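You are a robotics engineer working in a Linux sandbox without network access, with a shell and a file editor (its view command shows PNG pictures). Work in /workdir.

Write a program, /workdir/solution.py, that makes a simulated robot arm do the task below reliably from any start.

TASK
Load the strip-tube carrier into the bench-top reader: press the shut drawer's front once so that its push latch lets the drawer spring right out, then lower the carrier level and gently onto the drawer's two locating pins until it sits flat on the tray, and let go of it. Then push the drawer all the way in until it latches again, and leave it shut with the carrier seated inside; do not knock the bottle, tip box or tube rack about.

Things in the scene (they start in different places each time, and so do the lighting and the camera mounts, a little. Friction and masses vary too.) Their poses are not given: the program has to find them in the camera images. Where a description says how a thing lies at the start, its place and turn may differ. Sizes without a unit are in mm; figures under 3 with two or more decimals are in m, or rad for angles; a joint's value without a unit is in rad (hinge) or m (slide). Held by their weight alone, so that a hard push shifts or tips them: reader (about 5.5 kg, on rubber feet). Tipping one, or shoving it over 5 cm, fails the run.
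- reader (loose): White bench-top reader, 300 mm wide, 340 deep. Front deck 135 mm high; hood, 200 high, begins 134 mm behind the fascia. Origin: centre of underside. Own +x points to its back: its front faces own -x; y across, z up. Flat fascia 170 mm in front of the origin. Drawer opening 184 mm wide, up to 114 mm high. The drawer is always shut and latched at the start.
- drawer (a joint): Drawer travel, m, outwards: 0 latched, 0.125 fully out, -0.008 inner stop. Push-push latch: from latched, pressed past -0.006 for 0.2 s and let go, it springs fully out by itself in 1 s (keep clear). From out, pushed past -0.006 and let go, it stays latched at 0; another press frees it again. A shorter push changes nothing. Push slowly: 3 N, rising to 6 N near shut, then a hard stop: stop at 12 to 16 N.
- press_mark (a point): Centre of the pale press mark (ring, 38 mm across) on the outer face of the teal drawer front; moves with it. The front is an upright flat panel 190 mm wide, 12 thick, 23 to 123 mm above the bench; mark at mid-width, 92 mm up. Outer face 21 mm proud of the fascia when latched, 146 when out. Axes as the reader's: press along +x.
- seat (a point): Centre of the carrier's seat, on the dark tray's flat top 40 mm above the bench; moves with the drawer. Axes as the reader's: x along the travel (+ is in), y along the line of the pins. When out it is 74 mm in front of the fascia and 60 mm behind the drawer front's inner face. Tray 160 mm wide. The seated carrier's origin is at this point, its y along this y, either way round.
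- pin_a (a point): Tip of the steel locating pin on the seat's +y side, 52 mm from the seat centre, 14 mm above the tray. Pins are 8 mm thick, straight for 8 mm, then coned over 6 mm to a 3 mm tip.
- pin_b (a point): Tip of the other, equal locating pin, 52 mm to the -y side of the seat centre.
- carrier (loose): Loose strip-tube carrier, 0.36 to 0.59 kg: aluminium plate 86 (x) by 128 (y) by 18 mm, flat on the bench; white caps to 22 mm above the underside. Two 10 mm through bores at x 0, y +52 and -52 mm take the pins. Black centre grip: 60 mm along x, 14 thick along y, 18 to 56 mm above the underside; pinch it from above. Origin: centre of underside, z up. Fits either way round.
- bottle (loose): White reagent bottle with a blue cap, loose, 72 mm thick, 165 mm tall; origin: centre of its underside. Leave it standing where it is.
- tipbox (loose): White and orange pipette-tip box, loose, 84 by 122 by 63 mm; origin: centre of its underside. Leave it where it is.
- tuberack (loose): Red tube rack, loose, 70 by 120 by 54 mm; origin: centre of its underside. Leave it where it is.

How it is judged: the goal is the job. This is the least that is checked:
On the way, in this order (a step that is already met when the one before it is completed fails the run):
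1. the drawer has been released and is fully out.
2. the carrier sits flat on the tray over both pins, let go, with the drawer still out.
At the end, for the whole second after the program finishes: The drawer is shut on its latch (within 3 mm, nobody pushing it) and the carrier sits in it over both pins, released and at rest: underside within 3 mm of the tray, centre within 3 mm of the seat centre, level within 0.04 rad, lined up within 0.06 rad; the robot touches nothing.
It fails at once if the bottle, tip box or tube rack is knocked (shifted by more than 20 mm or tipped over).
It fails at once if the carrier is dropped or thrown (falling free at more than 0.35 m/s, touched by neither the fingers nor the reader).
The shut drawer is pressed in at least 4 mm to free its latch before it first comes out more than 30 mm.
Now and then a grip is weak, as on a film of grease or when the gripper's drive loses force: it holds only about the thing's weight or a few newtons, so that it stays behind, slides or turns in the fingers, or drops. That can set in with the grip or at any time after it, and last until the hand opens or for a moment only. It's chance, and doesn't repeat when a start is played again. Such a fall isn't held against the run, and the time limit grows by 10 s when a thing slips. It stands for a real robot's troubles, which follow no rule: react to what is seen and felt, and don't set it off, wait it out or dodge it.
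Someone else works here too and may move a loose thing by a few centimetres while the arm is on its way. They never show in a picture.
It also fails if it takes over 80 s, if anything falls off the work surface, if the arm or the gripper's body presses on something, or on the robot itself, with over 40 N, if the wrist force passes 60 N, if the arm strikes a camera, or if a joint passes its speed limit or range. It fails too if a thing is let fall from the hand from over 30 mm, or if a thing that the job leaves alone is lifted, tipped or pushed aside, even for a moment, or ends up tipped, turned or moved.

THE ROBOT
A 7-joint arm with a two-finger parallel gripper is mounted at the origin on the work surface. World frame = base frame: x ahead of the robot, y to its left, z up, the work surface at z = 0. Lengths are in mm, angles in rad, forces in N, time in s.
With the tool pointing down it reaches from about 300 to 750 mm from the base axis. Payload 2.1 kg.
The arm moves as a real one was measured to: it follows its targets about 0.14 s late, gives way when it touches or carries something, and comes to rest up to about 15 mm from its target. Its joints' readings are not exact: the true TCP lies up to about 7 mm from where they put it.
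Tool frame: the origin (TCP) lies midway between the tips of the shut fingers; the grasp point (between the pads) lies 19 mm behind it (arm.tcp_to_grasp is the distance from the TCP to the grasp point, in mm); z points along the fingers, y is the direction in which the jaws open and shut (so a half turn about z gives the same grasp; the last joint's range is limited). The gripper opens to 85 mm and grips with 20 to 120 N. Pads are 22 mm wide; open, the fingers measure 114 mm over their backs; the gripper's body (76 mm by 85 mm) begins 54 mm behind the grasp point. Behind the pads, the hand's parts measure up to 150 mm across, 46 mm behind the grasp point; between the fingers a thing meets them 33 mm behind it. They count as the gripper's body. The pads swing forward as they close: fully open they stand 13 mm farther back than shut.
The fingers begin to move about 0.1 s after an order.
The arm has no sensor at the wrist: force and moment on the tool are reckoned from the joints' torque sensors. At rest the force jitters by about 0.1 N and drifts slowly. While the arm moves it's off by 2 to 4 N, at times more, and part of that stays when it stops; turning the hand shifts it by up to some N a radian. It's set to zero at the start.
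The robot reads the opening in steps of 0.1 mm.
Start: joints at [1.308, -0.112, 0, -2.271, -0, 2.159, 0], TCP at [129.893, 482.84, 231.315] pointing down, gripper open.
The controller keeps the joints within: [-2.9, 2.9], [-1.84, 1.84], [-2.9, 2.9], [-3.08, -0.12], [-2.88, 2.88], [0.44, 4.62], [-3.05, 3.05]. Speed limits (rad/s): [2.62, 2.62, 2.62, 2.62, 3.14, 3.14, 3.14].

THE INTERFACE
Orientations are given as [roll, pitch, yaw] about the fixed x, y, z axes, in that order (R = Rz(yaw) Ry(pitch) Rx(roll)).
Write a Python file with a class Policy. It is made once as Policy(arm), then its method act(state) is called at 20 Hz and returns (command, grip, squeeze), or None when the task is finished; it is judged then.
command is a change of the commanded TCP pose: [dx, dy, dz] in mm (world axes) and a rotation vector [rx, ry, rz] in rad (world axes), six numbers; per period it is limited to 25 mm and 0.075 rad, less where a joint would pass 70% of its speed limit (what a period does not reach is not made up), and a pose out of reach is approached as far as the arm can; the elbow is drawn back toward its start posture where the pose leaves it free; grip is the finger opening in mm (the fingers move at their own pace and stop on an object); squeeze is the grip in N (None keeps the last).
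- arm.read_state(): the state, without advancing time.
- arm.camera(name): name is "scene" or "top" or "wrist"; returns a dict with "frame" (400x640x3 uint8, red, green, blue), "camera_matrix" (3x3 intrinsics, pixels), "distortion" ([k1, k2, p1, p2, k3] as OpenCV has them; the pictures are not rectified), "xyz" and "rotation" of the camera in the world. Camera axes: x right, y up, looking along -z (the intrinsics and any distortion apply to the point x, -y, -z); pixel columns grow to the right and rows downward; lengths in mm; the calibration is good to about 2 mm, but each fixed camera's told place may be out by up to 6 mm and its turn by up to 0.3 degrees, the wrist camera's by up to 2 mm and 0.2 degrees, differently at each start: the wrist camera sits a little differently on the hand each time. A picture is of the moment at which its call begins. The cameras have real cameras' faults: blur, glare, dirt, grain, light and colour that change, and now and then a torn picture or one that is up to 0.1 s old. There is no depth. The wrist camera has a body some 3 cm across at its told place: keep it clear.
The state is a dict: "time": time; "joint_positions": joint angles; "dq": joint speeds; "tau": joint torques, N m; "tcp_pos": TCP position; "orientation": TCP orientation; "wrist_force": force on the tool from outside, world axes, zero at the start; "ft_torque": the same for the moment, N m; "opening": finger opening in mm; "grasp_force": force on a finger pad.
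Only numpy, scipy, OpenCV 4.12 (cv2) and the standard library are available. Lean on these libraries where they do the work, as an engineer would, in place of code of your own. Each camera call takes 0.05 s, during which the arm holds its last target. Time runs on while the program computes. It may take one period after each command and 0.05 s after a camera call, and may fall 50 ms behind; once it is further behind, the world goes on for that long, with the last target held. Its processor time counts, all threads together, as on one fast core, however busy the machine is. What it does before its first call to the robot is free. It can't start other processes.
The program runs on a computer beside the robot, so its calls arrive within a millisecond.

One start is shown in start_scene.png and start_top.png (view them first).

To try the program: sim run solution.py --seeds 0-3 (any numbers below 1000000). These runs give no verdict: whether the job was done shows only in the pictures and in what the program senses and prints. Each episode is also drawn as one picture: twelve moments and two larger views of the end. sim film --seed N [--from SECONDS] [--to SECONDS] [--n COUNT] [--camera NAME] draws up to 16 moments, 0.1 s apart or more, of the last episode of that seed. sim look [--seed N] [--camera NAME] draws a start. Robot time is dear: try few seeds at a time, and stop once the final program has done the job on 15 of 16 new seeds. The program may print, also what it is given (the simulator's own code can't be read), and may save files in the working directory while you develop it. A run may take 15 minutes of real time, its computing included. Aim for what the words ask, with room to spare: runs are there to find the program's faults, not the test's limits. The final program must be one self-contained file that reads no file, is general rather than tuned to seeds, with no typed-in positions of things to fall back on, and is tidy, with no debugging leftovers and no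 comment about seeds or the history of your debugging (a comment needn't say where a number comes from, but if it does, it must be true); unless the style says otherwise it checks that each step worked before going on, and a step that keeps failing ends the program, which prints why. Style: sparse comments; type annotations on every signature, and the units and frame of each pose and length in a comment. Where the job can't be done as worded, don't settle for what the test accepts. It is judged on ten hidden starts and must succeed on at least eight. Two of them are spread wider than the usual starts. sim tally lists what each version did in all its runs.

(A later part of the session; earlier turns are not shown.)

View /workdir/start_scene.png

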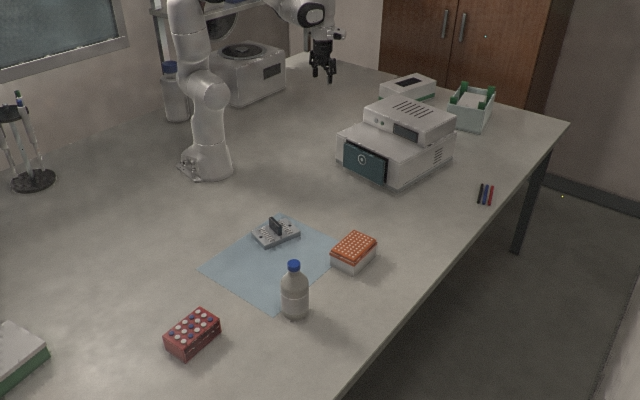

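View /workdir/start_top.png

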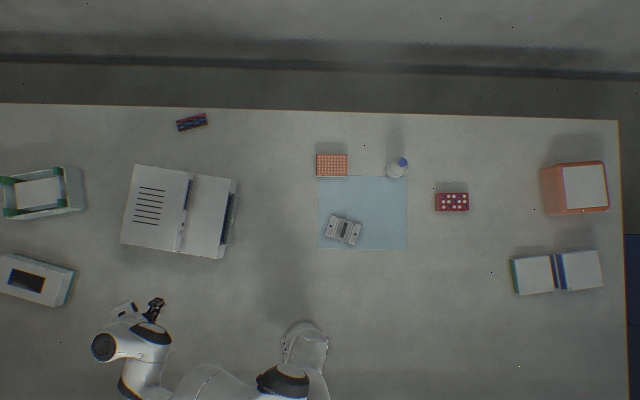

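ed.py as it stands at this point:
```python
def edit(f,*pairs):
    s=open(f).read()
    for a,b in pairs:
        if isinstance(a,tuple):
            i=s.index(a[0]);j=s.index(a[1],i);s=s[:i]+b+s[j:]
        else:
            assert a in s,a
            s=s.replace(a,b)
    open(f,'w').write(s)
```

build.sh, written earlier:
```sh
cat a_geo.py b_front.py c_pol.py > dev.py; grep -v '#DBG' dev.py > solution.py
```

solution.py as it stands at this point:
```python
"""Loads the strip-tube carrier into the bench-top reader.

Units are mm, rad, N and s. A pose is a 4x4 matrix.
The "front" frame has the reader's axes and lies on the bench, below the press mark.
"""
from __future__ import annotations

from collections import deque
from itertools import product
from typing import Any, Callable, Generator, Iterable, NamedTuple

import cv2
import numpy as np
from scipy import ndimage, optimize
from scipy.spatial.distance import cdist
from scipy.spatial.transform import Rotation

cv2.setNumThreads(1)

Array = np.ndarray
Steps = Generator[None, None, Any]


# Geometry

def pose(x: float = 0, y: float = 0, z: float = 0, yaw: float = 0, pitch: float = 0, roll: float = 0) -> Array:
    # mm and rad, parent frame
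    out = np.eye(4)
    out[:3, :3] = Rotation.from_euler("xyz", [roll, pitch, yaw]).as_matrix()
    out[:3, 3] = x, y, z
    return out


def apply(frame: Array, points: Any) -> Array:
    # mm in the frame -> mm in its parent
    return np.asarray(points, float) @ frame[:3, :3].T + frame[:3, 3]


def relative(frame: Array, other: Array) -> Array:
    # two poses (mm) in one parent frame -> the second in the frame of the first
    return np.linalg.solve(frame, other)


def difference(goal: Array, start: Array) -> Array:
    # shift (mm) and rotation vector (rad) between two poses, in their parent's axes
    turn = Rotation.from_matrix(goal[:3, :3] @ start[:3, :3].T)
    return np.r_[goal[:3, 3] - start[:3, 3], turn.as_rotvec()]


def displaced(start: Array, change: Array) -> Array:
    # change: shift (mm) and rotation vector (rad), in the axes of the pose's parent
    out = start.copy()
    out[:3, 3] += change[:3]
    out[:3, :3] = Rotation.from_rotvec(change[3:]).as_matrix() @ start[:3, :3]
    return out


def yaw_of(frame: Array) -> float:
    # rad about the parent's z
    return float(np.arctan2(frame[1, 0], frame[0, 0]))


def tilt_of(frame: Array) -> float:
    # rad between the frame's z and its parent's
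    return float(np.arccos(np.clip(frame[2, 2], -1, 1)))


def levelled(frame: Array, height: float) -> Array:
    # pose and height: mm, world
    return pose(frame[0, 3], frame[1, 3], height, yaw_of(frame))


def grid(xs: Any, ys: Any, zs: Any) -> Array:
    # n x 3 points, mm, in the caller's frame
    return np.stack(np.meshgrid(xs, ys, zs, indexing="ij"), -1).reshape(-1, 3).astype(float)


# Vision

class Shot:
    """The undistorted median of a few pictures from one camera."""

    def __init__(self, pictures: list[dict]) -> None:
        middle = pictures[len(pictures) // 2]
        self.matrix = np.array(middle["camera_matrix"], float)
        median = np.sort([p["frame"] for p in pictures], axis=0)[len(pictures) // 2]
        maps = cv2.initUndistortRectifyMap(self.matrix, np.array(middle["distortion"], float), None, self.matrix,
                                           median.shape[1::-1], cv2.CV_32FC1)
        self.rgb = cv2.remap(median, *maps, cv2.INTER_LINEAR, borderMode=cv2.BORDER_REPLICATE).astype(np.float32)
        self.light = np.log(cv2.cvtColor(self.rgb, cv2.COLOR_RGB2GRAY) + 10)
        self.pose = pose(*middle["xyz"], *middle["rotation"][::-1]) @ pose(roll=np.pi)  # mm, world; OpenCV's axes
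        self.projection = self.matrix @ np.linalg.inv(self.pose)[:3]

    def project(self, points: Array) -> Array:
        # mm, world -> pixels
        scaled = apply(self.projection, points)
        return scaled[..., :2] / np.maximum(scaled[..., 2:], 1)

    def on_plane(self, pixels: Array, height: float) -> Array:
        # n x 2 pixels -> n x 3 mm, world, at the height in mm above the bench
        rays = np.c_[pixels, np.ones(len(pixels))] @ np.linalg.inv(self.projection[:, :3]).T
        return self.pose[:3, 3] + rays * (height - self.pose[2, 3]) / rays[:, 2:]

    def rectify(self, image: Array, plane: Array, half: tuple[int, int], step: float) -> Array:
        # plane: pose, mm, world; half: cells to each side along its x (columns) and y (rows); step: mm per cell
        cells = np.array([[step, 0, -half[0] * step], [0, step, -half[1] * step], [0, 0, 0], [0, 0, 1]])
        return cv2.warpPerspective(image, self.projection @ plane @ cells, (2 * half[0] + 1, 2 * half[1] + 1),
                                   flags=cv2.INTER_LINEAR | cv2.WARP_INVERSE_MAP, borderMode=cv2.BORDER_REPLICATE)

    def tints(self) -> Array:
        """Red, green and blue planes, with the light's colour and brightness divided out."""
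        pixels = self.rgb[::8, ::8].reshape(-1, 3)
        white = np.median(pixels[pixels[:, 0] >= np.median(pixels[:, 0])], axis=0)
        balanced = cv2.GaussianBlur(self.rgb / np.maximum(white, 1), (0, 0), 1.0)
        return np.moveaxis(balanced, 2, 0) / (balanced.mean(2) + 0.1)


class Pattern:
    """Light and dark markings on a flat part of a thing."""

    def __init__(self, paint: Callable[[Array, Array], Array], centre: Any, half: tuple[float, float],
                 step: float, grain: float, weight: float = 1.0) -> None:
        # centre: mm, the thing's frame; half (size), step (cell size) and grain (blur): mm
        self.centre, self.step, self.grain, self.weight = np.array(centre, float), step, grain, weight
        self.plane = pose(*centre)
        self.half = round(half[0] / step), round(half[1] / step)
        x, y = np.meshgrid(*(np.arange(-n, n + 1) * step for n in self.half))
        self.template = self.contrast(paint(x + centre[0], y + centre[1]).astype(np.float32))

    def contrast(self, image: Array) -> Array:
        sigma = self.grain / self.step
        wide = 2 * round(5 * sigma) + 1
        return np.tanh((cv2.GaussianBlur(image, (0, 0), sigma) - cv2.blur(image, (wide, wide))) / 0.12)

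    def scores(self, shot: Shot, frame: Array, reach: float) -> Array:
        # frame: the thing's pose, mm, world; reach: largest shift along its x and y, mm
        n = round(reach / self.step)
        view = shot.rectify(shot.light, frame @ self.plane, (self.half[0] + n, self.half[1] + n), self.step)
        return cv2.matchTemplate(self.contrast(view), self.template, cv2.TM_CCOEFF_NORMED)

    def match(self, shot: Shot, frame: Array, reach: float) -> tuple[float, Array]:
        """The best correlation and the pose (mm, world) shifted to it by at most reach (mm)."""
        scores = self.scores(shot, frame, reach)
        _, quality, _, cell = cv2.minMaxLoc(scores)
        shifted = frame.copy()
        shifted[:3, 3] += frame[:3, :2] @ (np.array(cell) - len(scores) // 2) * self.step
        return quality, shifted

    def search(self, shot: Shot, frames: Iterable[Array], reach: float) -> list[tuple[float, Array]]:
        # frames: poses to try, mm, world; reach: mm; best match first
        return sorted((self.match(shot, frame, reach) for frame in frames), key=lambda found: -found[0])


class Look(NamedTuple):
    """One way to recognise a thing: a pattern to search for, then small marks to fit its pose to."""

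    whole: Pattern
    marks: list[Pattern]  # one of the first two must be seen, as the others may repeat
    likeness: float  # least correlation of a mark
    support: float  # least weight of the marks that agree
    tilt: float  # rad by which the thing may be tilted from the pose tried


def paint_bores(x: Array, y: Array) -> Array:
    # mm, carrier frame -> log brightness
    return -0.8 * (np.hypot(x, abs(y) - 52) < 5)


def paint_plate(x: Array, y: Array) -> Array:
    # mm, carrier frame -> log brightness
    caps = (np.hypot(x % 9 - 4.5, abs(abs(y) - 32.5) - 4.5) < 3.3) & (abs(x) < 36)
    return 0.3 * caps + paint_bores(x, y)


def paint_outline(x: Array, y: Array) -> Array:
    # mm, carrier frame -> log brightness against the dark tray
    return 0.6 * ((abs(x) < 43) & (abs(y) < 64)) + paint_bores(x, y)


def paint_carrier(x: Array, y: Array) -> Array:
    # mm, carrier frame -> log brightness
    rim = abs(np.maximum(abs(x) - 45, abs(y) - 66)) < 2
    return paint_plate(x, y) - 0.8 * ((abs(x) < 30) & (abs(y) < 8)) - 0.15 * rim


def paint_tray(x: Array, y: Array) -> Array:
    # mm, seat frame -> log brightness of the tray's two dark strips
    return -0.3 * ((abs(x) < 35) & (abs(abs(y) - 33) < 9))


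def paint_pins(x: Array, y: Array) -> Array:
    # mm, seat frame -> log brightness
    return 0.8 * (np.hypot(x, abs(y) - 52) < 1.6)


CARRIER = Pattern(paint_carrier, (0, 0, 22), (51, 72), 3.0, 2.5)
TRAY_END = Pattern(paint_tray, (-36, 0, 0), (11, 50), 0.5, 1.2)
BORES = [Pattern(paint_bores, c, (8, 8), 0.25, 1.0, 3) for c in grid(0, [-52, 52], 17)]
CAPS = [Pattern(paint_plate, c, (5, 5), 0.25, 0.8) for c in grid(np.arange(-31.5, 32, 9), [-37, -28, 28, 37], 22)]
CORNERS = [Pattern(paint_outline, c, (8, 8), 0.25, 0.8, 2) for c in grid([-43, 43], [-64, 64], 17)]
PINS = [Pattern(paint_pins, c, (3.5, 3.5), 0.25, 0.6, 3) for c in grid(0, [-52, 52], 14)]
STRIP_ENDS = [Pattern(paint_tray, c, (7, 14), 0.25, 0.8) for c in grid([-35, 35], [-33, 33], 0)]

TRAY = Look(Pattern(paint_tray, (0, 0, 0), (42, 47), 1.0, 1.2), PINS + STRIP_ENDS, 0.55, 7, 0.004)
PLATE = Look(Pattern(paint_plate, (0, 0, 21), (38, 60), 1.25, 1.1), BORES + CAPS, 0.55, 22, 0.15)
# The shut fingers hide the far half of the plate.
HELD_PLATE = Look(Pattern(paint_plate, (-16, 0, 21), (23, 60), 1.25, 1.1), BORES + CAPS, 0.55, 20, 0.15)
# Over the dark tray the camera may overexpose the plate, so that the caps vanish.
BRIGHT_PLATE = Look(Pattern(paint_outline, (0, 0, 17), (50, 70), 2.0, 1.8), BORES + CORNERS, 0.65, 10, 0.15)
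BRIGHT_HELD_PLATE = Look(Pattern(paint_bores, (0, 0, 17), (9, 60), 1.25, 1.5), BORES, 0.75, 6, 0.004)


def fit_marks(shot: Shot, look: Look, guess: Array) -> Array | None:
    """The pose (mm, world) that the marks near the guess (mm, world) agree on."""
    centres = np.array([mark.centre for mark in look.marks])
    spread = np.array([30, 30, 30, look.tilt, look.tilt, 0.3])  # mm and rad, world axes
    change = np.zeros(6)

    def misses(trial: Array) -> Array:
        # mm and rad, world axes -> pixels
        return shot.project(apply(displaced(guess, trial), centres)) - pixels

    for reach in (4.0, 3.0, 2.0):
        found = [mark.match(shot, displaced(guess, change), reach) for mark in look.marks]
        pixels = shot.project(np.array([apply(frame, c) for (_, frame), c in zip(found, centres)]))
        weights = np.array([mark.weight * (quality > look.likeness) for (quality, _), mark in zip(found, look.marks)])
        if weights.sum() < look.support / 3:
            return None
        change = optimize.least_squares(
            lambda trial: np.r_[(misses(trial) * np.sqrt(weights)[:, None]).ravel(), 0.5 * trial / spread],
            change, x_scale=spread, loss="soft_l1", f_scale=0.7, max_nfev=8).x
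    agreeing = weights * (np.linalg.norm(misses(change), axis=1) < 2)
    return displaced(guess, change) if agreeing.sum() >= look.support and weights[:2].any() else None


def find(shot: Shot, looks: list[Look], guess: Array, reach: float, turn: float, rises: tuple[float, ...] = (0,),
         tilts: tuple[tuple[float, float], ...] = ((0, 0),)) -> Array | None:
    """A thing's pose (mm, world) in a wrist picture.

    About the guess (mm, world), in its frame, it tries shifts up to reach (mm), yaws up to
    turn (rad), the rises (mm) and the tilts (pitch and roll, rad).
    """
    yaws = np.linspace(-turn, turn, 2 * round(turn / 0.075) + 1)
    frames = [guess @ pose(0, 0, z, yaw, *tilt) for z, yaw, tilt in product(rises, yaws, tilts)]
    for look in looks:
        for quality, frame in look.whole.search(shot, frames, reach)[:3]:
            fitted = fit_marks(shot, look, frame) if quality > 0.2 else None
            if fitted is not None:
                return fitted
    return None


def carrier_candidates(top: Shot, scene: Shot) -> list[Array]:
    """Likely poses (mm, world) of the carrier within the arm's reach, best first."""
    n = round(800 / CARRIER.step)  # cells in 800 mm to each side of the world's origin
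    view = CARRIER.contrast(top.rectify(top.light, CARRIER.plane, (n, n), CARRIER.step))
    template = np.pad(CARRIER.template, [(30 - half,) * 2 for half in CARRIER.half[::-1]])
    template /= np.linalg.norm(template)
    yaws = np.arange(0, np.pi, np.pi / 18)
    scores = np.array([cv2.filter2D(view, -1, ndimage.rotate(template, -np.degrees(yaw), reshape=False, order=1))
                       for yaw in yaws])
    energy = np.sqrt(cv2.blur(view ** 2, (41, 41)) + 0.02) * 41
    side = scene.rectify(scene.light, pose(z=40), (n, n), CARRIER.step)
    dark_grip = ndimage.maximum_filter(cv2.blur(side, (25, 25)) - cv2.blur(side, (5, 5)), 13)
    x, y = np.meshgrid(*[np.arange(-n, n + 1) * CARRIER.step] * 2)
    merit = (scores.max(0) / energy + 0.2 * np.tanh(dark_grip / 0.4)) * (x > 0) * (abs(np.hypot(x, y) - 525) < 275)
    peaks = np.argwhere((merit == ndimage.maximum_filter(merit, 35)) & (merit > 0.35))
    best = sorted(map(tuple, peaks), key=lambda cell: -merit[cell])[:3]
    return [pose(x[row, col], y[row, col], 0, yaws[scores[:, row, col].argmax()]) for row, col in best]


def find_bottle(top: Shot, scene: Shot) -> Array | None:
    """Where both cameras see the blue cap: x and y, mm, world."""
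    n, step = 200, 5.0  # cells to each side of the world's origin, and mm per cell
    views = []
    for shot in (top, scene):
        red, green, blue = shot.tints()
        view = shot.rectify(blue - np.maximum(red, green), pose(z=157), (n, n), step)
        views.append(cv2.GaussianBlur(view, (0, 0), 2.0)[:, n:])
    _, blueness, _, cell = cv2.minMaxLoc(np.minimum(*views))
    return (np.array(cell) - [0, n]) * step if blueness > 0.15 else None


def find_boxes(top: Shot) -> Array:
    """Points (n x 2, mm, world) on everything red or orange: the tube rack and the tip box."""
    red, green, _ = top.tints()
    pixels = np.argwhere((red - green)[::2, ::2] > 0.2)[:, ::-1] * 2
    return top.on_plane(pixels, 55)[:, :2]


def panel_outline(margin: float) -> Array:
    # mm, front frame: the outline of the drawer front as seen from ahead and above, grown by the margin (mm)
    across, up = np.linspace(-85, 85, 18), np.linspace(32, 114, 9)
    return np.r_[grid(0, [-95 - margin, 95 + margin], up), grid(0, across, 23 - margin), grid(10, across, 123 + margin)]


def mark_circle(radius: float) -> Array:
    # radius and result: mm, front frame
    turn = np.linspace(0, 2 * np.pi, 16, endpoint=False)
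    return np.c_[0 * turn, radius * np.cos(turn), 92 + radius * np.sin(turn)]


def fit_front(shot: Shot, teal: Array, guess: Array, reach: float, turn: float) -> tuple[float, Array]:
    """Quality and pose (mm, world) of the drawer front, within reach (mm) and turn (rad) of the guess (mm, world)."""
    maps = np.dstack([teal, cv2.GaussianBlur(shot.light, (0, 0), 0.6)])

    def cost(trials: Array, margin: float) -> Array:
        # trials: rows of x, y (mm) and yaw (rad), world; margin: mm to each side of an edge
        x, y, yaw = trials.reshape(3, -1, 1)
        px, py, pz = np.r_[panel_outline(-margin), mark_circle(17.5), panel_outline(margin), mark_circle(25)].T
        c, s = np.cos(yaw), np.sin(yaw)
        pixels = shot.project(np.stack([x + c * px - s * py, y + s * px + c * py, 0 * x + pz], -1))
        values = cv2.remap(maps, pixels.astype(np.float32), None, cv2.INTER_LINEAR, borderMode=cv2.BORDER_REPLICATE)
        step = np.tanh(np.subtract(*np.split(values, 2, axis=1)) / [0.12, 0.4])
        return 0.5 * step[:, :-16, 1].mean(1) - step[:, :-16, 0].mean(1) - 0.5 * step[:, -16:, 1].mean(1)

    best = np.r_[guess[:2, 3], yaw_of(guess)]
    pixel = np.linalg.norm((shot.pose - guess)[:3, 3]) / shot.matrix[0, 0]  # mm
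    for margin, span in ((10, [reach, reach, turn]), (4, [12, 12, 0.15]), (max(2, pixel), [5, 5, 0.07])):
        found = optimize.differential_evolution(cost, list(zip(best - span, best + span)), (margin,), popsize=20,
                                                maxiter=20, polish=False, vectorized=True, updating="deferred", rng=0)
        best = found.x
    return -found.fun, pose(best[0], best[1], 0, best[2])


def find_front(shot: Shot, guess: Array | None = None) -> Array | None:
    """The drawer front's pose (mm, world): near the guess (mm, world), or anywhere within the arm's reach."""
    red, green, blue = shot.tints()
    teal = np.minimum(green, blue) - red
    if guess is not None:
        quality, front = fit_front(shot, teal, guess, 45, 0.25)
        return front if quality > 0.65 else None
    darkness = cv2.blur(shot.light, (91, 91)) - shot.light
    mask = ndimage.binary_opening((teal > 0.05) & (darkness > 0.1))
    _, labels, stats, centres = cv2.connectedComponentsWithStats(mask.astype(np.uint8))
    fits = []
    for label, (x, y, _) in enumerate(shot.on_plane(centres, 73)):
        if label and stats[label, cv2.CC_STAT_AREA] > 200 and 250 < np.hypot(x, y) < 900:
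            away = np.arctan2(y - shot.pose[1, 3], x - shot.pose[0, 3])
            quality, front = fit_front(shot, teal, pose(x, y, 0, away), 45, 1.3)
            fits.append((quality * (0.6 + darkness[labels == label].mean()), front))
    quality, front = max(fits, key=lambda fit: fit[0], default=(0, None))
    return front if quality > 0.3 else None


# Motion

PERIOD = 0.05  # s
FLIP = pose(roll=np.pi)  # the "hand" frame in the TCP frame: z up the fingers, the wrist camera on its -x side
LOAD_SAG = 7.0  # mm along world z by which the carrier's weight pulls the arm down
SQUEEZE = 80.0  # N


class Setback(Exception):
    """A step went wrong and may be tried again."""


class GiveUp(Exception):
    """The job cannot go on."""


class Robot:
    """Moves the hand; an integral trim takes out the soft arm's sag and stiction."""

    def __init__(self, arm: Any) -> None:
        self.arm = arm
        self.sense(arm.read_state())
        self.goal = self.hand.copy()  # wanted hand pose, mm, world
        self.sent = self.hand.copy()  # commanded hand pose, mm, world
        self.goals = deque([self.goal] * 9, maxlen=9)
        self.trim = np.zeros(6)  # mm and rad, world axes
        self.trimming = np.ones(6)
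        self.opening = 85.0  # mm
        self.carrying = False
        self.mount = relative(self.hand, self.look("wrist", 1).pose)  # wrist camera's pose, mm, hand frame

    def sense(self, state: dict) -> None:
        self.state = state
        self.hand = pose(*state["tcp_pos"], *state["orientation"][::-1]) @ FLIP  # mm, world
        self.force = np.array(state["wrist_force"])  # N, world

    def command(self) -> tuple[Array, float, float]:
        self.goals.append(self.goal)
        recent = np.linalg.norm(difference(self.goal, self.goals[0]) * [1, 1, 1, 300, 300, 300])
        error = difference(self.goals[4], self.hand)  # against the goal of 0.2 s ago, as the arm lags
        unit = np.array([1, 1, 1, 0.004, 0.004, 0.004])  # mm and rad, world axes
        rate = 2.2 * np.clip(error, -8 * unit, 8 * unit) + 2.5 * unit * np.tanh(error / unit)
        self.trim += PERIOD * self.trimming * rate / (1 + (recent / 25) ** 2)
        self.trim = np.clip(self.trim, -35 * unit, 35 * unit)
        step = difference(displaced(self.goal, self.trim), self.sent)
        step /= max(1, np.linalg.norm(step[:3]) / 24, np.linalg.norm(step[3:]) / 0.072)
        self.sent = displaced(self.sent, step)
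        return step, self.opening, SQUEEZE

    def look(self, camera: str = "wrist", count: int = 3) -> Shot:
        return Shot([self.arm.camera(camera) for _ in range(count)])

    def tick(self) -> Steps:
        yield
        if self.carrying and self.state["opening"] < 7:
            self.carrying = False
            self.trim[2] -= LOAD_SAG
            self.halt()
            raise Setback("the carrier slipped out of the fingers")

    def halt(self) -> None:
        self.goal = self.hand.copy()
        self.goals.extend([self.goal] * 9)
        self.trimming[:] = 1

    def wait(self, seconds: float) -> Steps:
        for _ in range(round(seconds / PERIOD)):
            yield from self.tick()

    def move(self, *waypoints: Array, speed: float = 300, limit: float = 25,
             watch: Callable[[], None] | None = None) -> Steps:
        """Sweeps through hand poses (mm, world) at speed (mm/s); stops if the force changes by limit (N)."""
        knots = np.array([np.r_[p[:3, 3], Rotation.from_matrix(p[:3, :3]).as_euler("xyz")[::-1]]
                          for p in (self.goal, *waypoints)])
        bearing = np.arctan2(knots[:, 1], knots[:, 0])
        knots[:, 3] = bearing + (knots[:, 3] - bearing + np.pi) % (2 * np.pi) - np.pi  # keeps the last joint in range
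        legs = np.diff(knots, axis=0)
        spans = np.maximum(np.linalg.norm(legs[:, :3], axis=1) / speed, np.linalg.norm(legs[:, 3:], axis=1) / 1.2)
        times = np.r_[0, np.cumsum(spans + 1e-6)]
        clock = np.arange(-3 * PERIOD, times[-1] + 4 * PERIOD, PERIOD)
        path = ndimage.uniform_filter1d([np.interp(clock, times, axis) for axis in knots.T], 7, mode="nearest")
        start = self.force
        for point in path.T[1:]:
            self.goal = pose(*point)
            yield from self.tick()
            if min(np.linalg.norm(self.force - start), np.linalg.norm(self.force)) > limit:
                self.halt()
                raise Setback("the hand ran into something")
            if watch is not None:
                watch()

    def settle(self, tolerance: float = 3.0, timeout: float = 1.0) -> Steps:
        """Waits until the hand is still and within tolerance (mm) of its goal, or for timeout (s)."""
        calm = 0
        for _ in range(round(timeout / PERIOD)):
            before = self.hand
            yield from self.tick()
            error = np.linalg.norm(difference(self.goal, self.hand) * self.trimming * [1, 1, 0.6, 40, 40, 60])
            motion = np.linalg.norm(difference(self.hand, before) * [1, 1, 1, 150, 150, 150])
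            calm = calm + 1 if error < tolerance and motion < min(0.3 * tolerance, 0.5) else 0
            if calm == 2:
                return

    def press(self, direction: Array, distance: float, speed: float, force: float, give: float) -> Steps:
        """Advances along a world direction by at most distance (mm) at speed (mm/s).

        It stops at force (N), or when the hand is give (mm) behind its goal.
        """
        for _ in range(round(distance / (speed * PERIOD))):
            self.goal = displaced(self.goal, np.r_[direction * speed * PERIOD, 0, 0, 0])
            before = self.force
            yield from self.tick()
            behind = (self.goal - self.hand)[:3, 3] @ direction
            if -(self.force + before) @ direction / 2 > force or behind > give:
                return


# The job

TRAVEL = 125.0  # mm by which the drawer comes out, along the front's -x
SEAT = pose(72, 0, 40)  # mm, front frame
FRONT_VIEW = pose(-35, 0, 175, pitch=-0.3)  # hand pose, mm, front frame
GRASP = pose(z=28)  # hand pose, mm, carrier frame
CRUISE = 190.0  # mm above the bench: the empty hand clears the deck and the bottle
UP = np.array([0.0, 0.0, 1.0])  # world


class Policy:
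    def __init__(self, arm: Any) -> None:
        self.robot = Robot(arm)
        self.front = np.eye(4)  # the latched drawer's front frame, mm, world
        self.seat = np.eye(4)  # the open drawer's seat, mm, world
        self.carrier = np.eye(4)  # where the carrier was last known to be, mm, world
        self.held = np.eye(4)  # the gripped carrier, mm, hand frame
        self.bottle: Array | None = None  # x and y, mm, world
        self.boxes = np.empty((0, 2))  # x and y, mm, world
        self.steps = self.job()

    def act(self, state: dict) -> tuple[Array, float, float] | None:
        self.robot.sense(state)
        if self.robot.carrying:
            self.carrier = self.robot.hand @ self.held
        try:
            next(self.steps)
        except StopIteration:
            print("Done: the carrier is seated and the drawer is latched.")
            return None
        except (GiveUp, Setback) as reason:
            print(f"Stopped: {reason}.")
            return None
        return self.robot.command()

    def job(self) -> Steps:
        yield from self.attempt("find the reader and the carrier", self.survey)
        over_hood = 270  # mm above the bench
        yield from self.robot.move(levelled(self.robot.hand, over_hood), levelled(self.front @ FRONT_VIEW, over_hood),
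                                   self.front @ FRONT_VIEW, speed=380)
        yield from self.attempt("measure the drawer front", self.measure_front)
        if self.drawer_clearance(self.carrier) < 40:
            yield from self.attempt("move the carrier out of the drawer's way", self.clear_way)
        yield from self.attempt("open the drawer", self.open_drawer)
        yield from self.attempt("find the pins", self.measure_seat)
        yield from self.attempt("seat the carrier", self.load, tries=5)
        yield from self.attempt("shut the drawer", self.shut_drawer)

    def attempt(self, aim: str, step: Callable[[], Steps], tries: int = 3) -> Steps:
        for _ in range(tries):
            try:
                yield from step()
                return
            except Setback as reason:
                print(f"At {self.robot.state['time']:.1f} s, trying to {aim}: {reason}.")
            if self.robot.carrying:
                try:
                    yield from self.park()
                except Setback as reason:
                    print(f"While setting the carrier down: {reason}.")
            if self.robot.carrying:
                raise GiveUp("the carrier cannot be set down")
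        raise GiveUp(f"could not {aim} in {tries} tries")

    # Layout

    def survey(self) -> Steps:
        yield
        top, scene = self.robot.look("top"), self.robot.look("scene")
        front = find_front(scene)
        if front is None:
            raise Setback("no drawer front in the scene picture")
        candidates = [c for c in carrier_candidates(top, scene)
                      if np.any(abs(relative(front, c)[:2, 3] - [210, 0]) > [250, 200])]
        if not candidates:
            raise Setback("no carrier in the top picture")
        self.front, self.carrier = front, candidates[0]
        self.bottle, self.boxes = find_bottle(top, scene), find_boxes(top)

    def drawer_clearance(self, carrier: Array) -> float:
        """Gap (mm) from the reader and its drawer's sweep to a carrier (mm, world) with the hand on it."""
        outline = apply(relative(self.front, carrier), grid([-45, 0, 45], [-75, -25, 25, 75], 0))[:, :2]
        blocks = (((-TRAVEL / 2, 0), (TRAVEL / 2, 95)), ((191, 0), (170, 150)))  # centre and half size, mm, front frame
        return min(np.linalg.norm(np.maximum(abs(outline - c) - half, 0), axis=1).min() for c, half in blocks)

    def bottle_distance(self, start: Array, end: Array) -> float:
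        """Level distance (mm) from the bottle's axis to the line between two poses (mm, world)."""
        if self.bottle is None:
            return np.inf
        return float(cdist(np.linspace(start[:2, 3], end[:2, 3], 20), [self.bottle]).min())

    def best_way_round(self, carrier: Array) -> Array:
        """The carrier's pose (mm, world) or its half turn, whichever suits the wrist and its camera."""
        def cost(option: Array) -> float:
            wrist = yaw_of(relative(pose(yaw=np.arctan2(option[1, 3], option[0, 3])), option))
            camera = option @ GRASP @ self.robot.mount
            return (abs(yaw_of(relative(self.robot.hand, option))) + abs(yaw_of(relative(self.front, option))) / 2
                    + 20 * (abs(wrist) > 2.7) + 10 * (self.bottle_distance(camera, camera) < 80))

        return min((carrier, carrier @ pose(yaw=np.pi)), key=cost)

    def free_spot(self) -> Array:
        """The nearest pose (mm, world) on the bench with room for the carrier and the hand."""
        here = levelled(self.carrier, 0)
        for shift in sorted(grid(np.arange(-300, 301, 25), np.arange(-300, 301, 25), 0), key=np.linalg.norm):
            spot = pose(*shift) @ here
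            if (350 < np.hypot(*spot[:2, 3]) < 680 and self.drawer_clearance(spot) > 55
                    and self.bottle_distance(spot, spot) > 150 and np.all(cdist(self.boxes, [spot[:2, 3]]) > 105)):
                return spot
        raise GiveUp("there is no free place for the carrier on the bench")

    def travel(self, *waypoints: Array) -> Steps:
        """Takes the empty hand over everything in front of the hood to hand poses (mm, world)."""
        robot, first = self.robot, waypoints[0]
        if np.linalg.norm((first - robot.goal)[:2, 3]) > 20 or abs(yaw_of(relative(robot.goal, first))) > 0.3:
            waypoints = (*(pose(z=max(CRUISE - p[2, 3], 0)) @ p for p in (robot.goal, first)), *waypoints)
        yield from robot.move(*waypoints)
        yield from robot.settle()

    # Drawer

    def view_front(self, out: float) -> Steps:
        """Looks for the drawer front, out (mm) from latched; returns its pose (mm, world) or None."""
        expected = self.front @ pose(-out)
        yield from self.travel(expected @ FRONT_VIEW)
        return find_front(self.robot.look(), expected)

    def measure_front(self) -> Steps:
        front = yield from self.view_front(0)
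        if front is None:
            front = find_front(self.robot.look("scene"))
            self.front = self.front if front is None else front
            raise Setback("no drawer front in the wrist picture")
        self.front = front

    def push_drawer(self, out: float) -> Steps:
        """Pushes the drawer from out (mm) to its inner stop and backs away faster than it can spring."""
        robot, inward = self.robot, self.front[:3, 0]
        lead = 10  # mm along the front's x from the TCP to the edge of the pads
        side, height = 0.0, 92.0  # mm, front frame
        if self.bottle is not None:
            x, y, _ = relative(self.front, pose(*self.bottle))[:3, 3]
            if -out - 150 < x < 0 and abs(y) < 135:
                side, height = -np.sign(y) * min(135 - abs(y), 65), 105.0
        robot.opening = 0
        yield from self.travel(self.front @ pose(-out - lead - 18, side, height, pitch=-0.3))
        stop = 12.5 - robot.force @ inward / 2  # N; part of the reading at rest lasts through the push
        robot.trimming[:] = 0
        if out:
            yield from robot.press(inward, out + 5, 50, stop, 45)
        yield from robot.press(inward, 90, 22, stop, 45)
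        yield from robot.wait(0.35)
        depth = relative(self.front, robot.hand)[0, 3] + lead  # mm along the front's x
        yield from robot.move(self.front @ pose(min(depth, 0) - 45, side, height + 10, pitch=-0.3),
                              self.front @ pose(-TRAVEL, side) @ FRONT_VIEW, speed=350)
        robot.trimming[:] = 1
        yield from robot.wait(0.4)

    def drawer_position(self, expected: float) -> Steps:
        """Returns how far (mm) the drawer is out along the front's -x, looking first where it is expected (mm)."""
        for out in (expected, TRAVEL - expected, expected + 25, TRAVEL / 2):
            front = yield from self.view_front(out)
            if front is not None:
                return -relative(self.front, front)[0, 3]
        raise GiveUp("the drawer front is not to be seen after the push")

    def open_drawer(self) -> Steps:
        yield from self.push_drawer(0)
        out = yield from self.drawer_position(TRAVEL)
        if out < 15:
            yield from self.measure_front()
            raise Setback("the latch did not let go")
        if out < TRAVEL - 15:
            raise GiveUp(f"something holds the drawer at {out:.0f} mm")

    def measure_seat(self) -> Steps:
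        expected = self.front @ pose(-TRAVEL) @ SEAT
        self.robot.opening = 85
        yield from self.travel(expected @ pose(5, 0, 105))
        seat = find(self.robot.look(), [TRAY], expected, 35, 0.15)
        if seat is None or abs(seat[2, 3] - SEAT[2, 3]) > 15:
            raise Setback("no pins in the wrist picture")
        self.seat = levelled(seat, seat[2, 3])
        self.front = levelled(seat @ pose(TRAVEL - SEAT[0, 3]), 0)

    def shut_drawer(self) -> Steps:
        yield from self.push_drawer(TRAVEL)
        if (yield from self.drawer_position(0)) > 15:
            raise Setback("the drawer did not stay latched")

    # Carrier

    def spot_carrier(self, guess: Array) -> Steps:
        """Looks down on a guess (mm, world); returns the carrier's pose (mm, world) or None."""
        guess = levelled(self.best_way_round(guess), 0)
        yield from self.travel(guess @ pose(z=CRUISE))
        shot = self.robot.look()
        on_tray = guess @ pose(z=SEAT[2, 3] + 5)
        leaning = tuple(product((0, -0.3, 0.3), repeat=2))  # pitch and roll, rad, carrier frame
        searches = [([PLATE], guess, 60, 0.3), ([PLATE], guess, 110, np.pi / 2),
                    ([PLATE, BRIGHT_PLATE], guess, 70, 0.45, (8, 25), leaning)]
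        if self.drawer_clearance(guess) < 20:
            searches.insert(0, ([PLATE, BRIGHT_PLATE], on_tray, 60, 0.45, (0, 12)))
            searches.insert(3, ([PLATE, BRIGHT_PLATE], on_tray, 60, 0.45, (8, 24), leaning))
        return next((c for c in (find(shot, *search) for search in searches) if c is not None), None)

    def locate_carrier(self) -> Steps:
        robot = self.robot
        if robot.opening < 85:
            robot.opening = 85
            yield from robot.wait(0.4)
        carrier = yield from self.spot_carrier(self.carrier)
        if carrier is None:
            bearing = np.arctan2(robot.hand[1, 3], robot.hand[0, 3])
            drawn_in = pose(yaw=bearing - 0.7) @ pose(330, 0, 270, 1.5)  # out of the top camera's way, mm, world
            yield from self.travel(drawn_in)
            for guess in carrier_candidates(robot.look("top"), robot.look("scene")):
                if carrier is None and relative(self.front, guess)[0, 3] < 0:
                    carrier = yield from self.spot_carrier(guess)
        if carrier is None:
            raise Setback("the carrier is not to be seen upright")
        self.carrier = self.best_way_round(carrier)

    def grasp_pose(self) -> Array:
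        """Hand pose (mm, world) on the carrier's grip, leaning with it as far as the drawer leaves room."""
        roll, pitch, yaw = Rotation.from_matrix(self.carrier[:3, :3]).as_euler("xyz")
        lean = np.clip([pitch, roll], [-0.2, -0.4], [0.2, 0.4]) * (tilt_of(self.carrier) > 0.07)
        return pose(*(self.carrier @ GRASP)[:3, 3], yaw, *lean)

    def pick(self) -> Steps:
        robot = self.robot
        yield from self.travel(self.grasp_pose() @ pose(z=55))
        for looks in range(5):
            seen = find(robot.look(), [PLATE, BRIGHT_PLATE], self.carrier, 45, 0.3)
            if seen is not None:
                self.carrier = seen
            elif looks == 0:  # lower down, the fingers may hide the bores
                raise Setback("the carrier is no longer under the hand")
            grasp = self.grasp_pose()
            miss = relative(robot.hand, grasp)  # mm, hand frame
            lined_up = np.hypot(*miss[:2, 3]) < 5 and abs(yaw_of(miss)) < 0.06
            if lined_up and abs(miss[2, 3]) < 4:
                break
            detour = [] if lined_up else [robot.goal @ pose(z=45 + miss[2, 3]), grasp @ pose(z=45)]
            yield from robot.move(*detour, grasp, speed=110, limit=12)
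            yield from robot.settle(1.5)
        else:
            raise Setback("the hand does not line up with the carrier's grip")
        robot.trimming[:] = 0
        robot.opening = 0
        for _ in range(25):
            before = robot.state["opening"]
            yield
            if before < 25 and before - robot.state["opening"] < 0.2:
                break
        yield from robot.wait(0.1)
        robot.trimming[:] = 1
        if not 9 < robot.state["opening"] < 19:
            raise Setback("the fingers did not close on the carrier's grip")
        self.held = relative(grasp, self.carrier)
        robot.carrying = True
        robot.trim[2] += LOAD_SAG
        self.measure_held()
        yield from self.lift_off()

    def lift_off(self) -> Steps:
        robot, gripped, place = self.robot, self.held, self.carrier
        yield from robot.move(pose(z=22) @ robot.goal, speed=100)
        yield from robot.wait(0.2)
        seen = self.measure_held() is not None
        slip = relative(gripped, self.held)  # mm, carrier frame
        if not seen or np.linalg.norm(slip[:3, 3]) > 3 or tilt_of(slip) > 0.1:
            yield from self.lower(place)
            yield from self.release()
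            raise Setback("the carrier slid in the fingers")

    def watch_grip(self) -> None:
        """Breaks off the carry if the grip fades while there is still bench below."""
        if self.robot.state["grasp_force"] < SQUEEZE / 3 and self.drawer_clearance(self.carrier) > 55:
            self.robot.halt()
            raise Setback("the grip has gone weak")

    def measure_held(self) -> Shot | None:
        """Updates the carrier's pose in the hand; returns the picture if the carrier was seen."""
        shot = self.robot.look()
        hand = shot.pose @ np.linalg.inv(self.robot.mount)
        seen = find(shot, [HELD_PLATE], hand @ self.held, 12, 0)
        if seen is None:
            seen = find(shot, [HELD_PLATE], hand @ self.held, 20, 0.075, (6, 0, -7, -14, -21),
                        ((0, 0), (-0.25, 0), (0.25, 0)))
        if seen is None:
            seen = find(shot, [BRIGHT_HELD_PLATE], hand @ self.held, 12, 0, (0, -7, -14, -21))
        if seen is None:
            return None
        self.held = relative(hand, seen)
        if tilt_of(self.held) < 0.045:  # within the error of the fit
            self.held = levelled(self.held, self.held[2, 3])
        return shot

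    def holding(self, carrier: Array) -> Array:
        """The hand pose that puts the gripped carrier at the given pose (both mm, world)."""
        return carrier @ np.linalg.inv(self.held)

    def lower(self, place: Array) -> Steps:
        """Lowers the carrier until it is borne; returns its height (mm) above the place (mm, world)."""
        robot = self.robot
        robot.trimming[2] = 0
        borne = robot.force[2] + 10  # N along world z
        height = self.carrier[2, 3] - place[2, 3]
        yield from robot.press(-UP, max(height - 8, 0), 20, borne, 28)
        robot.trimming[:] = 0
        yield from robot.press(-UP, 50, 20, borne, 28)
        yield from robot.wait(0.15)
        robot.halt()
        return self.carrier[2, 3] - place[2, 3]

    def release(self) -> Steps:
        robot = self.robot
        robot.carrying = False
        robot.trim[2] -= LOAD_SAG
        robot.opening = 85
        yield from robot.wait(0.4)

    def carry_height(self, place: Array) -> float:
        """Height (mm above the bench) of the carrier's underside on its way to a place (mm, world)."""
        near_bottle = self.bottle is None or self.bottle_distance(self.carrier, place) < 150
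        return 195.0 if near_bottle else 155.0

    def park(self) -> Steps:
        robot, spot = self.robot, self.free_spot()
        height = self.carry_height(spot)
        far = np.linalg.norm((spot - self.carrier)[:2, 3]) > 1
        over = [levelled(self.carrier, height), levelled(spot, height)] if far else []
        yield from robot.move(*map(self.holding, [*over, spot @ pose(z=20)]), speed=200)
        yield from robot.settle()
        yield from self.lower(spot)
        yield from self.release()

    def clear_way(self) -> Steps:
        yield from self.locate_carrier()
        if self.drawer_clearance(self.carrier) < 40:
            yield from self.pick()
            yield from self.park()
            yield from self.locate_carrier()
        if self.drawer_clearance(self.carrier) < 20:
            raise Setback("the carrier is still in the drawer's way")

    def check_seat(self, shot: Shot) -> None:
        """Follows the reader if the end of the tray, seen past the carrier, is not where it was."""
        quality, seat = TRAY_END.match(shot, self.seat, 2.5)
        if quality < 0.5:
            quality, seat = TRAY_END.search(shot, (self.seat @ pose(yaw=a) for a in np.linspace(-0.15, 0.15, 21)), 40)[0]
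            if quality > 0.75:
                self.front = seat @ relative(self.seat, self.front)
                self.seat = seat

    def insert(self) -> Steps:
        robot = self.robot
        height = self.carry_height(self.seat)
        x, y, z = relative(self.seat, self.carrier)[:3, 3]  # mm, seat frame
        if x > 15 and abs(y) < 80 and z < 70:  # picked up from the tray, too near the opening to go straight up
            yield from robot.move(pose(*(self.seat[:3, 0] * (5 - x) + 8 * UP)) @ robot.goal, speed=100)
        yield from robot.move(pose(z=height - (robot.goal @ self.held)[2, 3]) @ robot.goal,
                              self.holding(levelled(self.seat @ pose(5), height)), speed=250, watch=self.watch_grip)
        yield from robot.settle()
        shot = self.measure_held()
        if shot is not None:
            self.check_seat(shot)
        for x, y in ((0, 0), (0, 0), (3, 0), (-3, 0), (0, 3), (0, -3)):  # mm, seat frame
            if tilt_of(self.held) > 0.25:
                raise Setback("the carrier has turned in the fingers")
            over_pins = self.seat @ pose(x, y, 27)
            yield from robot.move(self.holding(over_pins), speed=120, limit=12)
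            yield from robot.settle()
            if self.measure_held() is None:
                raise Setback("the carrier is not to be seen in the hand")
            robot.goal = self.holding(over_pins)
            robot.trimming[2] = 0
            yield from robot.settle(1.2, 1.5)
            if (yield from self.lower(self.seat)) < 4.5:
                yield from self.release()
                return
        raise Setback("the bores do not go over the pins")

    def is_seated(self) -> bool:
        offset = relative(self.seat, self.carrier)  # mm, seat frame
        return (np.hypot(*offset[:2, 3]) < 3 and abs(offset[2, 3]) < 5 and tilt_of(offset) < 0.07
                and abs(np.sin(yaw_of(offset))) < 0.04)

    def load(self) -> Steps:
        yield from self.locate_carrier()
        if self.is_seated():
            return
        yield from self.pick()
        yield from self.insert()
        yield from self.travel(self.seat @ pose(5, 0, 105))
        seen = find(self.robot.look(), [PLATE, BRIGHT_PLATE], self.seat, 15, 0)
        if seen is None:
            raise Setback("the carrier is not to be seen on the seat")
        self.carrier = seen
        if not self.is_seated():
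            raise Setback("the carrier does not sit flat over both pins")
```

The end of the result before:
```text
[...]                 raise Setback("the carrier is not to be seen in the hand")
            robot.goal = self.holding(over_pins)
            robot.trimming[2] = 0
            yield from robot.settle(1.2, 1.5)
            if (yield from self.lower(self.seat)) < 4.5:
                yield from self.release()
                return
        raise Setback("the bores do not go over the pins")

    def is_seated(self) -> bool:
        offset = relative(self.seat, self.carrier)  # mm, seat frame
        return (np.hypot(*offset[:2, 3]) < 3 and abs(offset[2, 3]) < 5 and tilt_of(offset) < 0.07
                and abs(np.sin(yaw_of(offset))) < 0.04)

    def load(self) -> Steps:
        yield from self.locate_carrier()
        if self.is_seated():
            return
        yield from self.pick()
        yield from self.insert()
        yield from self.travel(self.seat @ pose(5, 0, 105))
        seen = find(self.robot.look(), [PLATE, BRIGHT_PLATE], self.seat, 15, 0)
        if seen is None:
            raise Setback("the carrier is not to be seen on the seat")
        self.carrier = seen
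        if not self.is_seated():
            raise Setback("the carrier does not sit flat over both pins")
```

```bash
cd /workdir; python3 - <<'E'
from ed import edit
edit('a_geo.py',("CARRIER = Pattern(","# Centres and sizes: mm, in the frame of each paint function.\nCARRIER = Pattern("))
edit('c_pol.py',("backs away faster than it can spring.","backs away, clear of its travel."),
("            quality, seat = TRAY_END.search(shot, (self.seat @ pose(yaw=a) for a in np.linspace(-0.15, 0.15, 21)), 40)[0]\n",
"            turned = (self.seat @ pose(yaw=yaw) for yaw in np.linspace(-0.15, 0.15, 21))  # mm, world\n            quality, seat = TRAY_END.search(shot, turned, 40)[0]\n"),
("        expected = self.front @ pose(-TRAVEL) @ SEAT\n","        expected = self.front @ pose(-TRAVEL) @ SEAT  # mm, world\n"),
("pose(5, 0, 105)","SEAT_VIEW"),("GRASP = pose(","SEAT_VIEW = pose(5, 0, 105)  # hand pose, mm, seat frame\nGRASP = pose("),
("self.robot, self.held, self.carrier\n","self.robot, self.held, self.carrier  # mm; hand frame and world\n"),
("self.seat @ pose(x, y, 27)\n","self.seat @ pose(x, y, 27)  # carrier pose, mm, world\n"),
("self.robot, self.free_spot()\n","self.robot, self.free_spot()  # mm, world\n"),
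("pose(z=SEAT[2, 3] + 5)\n","pose(z=SEAT[2, 3] + 5)  # mm, world\n"),
("        candidates = [c for c in carrier_candidates","        # Leave out matches on the reader itself (centre and half size: mm, front frame).\n        candidates = [c for c in carrier_candidates"),
("            if (yield from self.lower(self.seat)) < 4.5:\n","            if (yield from self.lower(self.seat)) < 4.5:  # mm above the tray; on the pin tips it is 14\n"))
E
sh build.sh; sim run solution.py --seeds 0; sim run solution.py --seeds 100-107
```

```text
seed 0: ran (57.47 s, 0.92 s of it while the program computed)
  peaks (forces smoothed over 0.04 s; joint_speed as a share of its limit): {'wrist_N': 13.29, 'joint_speed': 0.46}
  printed:
    Done: the carrier is seated and the drawer is latched.
seed 0 drawn, picture: /workdir/pics/film_34_0.png
1 run
seed 100: ran (45.05 s, 0.3 s of it while the program computed)
  peaks (forces smoothed over 0.04 s; joint_speed as a share of its limit): {'wrist_N': 12.9, 'joint_speed': 0.45}
  printed:
    Done: the carrier is seated and the drawer is latched.
seed 101: ran (43.16 s, 0.26 s of it while the program computed)
  peaks (forces smoothed over 0.04 s; joint_speed as a share of its limit): {'wrist_N': 13.91, 'joint_speed': 0.4}
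  printed:
    Done: the carrier is seated and the drawer is latched.
seed 102: ran (43.68 s, 0.23 s of it while the program computed)
  peaks (forces smoothed over 0.04 s; joint_speed as a share of its limit): {'wrist_N': 13.68, 'joint_speed': 0.46}; upsets: ['carrier was moved 26 mm at 14.1 s']
  printed:
    Done: the carrier is seated and the drawer is latched.
seed 103: ran (82.08 s, 11.08 s of it while the program computed)
  peaks (forces smoothed over 0.04 s; joint_speed as a share of its limit): {'wrist_N': 15.38, 'joint_speed': 0.49}; upsets: ['carrier was moved 18 mm at 13.1 s']
  printed:
    At 26.6 s, trying to seat the carrier: the carrier slid in the fingers.
    At 39.5 s, trying to seat the carrier: the carrier is not to be seen upright.
    At 54.4 s, trying to seat the carrier: the carrier is not to be seen upright.
    At 68.8 s, trying to seat the carrier: the carrier is not to be seen upright.
    At 79.4 s, trying to seat the carrier: the carrier is not to be seen upright.
    Stopped: could not seat the carrier in 5 tries.
seed 104: ran (42.25 s, 0.3 s of it while the program computed)
  peaks (forces smoothed over 0.04 s; joint_speed as a share of its limit): {'wrist_N': 16.01, 'joint_speed': 0.47}
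  printed:
    Done: the carrier is seated and the drawer is latched.
seed 105: ran (44.48 s, 0.33 s of it while the program computed)
  peaks (forces smoothed over 0.04 s; joint_speed as a share of its limit): {'wrist_N': 11.87, 'joint_speed': 0.4}; upsets: ['carrier was moved 29 mm at 14.8 s']
  printed:
    Done: the carrier is seated and the drawer is latched.
seed 106: ran (42.66 s, 0.31 s of it while the program computed)
  peaks (forces smoothed over 0.04 s; joint_speed as a share of its limit): {'wrist_N': 14.95, 'joint_speed': 0.46}
  printed:
    Done: the carrier is seated and the drawer is latched.
seed 107: ran (43.93 s, 0.33 s of it while the program computed)
  peaks (forces smoothed over 0.04 s; joint_speed as a share of its limit): {'wrist_N': 15.19, 'joint_speed': 0.36}
  printed:
    Done: the carrier is seated and the drawer is latched.
seed 100 drawn, picture: /workdir/pics/film_42_100.png
seed 101 drawn, picture: /workdir/pics/film_42_101.png
seed 102 drawn, picture: /workdir/pics/film_42_102.png
seed 103 drawn, picture: /workdir/pics/film_42_103.png
seed 104 drawn, picture: /workdir/pics/film_42_104.png
seed 105 drawn, picture: /workdir/pics/film_42_105.png
seed 106 drawn, picture: /workdir/pics/film_42_106.png
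seed 107 drawn, picture: /workdir/pics/film_42_107.png
8 run
```

View /workdir/pics/film_42_103.png

```bash
cd /workdir; f=$(sim film --seed 103 --from 19 --to 28 --n 16 --camera wrist | grep -o '/workdir.*png'); cp $f m.png;  f=$(sim film --seed 103 --from 19 --to 28 --n 16 --camera scene | grep -o '/workdir.*png'); cp $f m2.png
```

View /workdir/m.png

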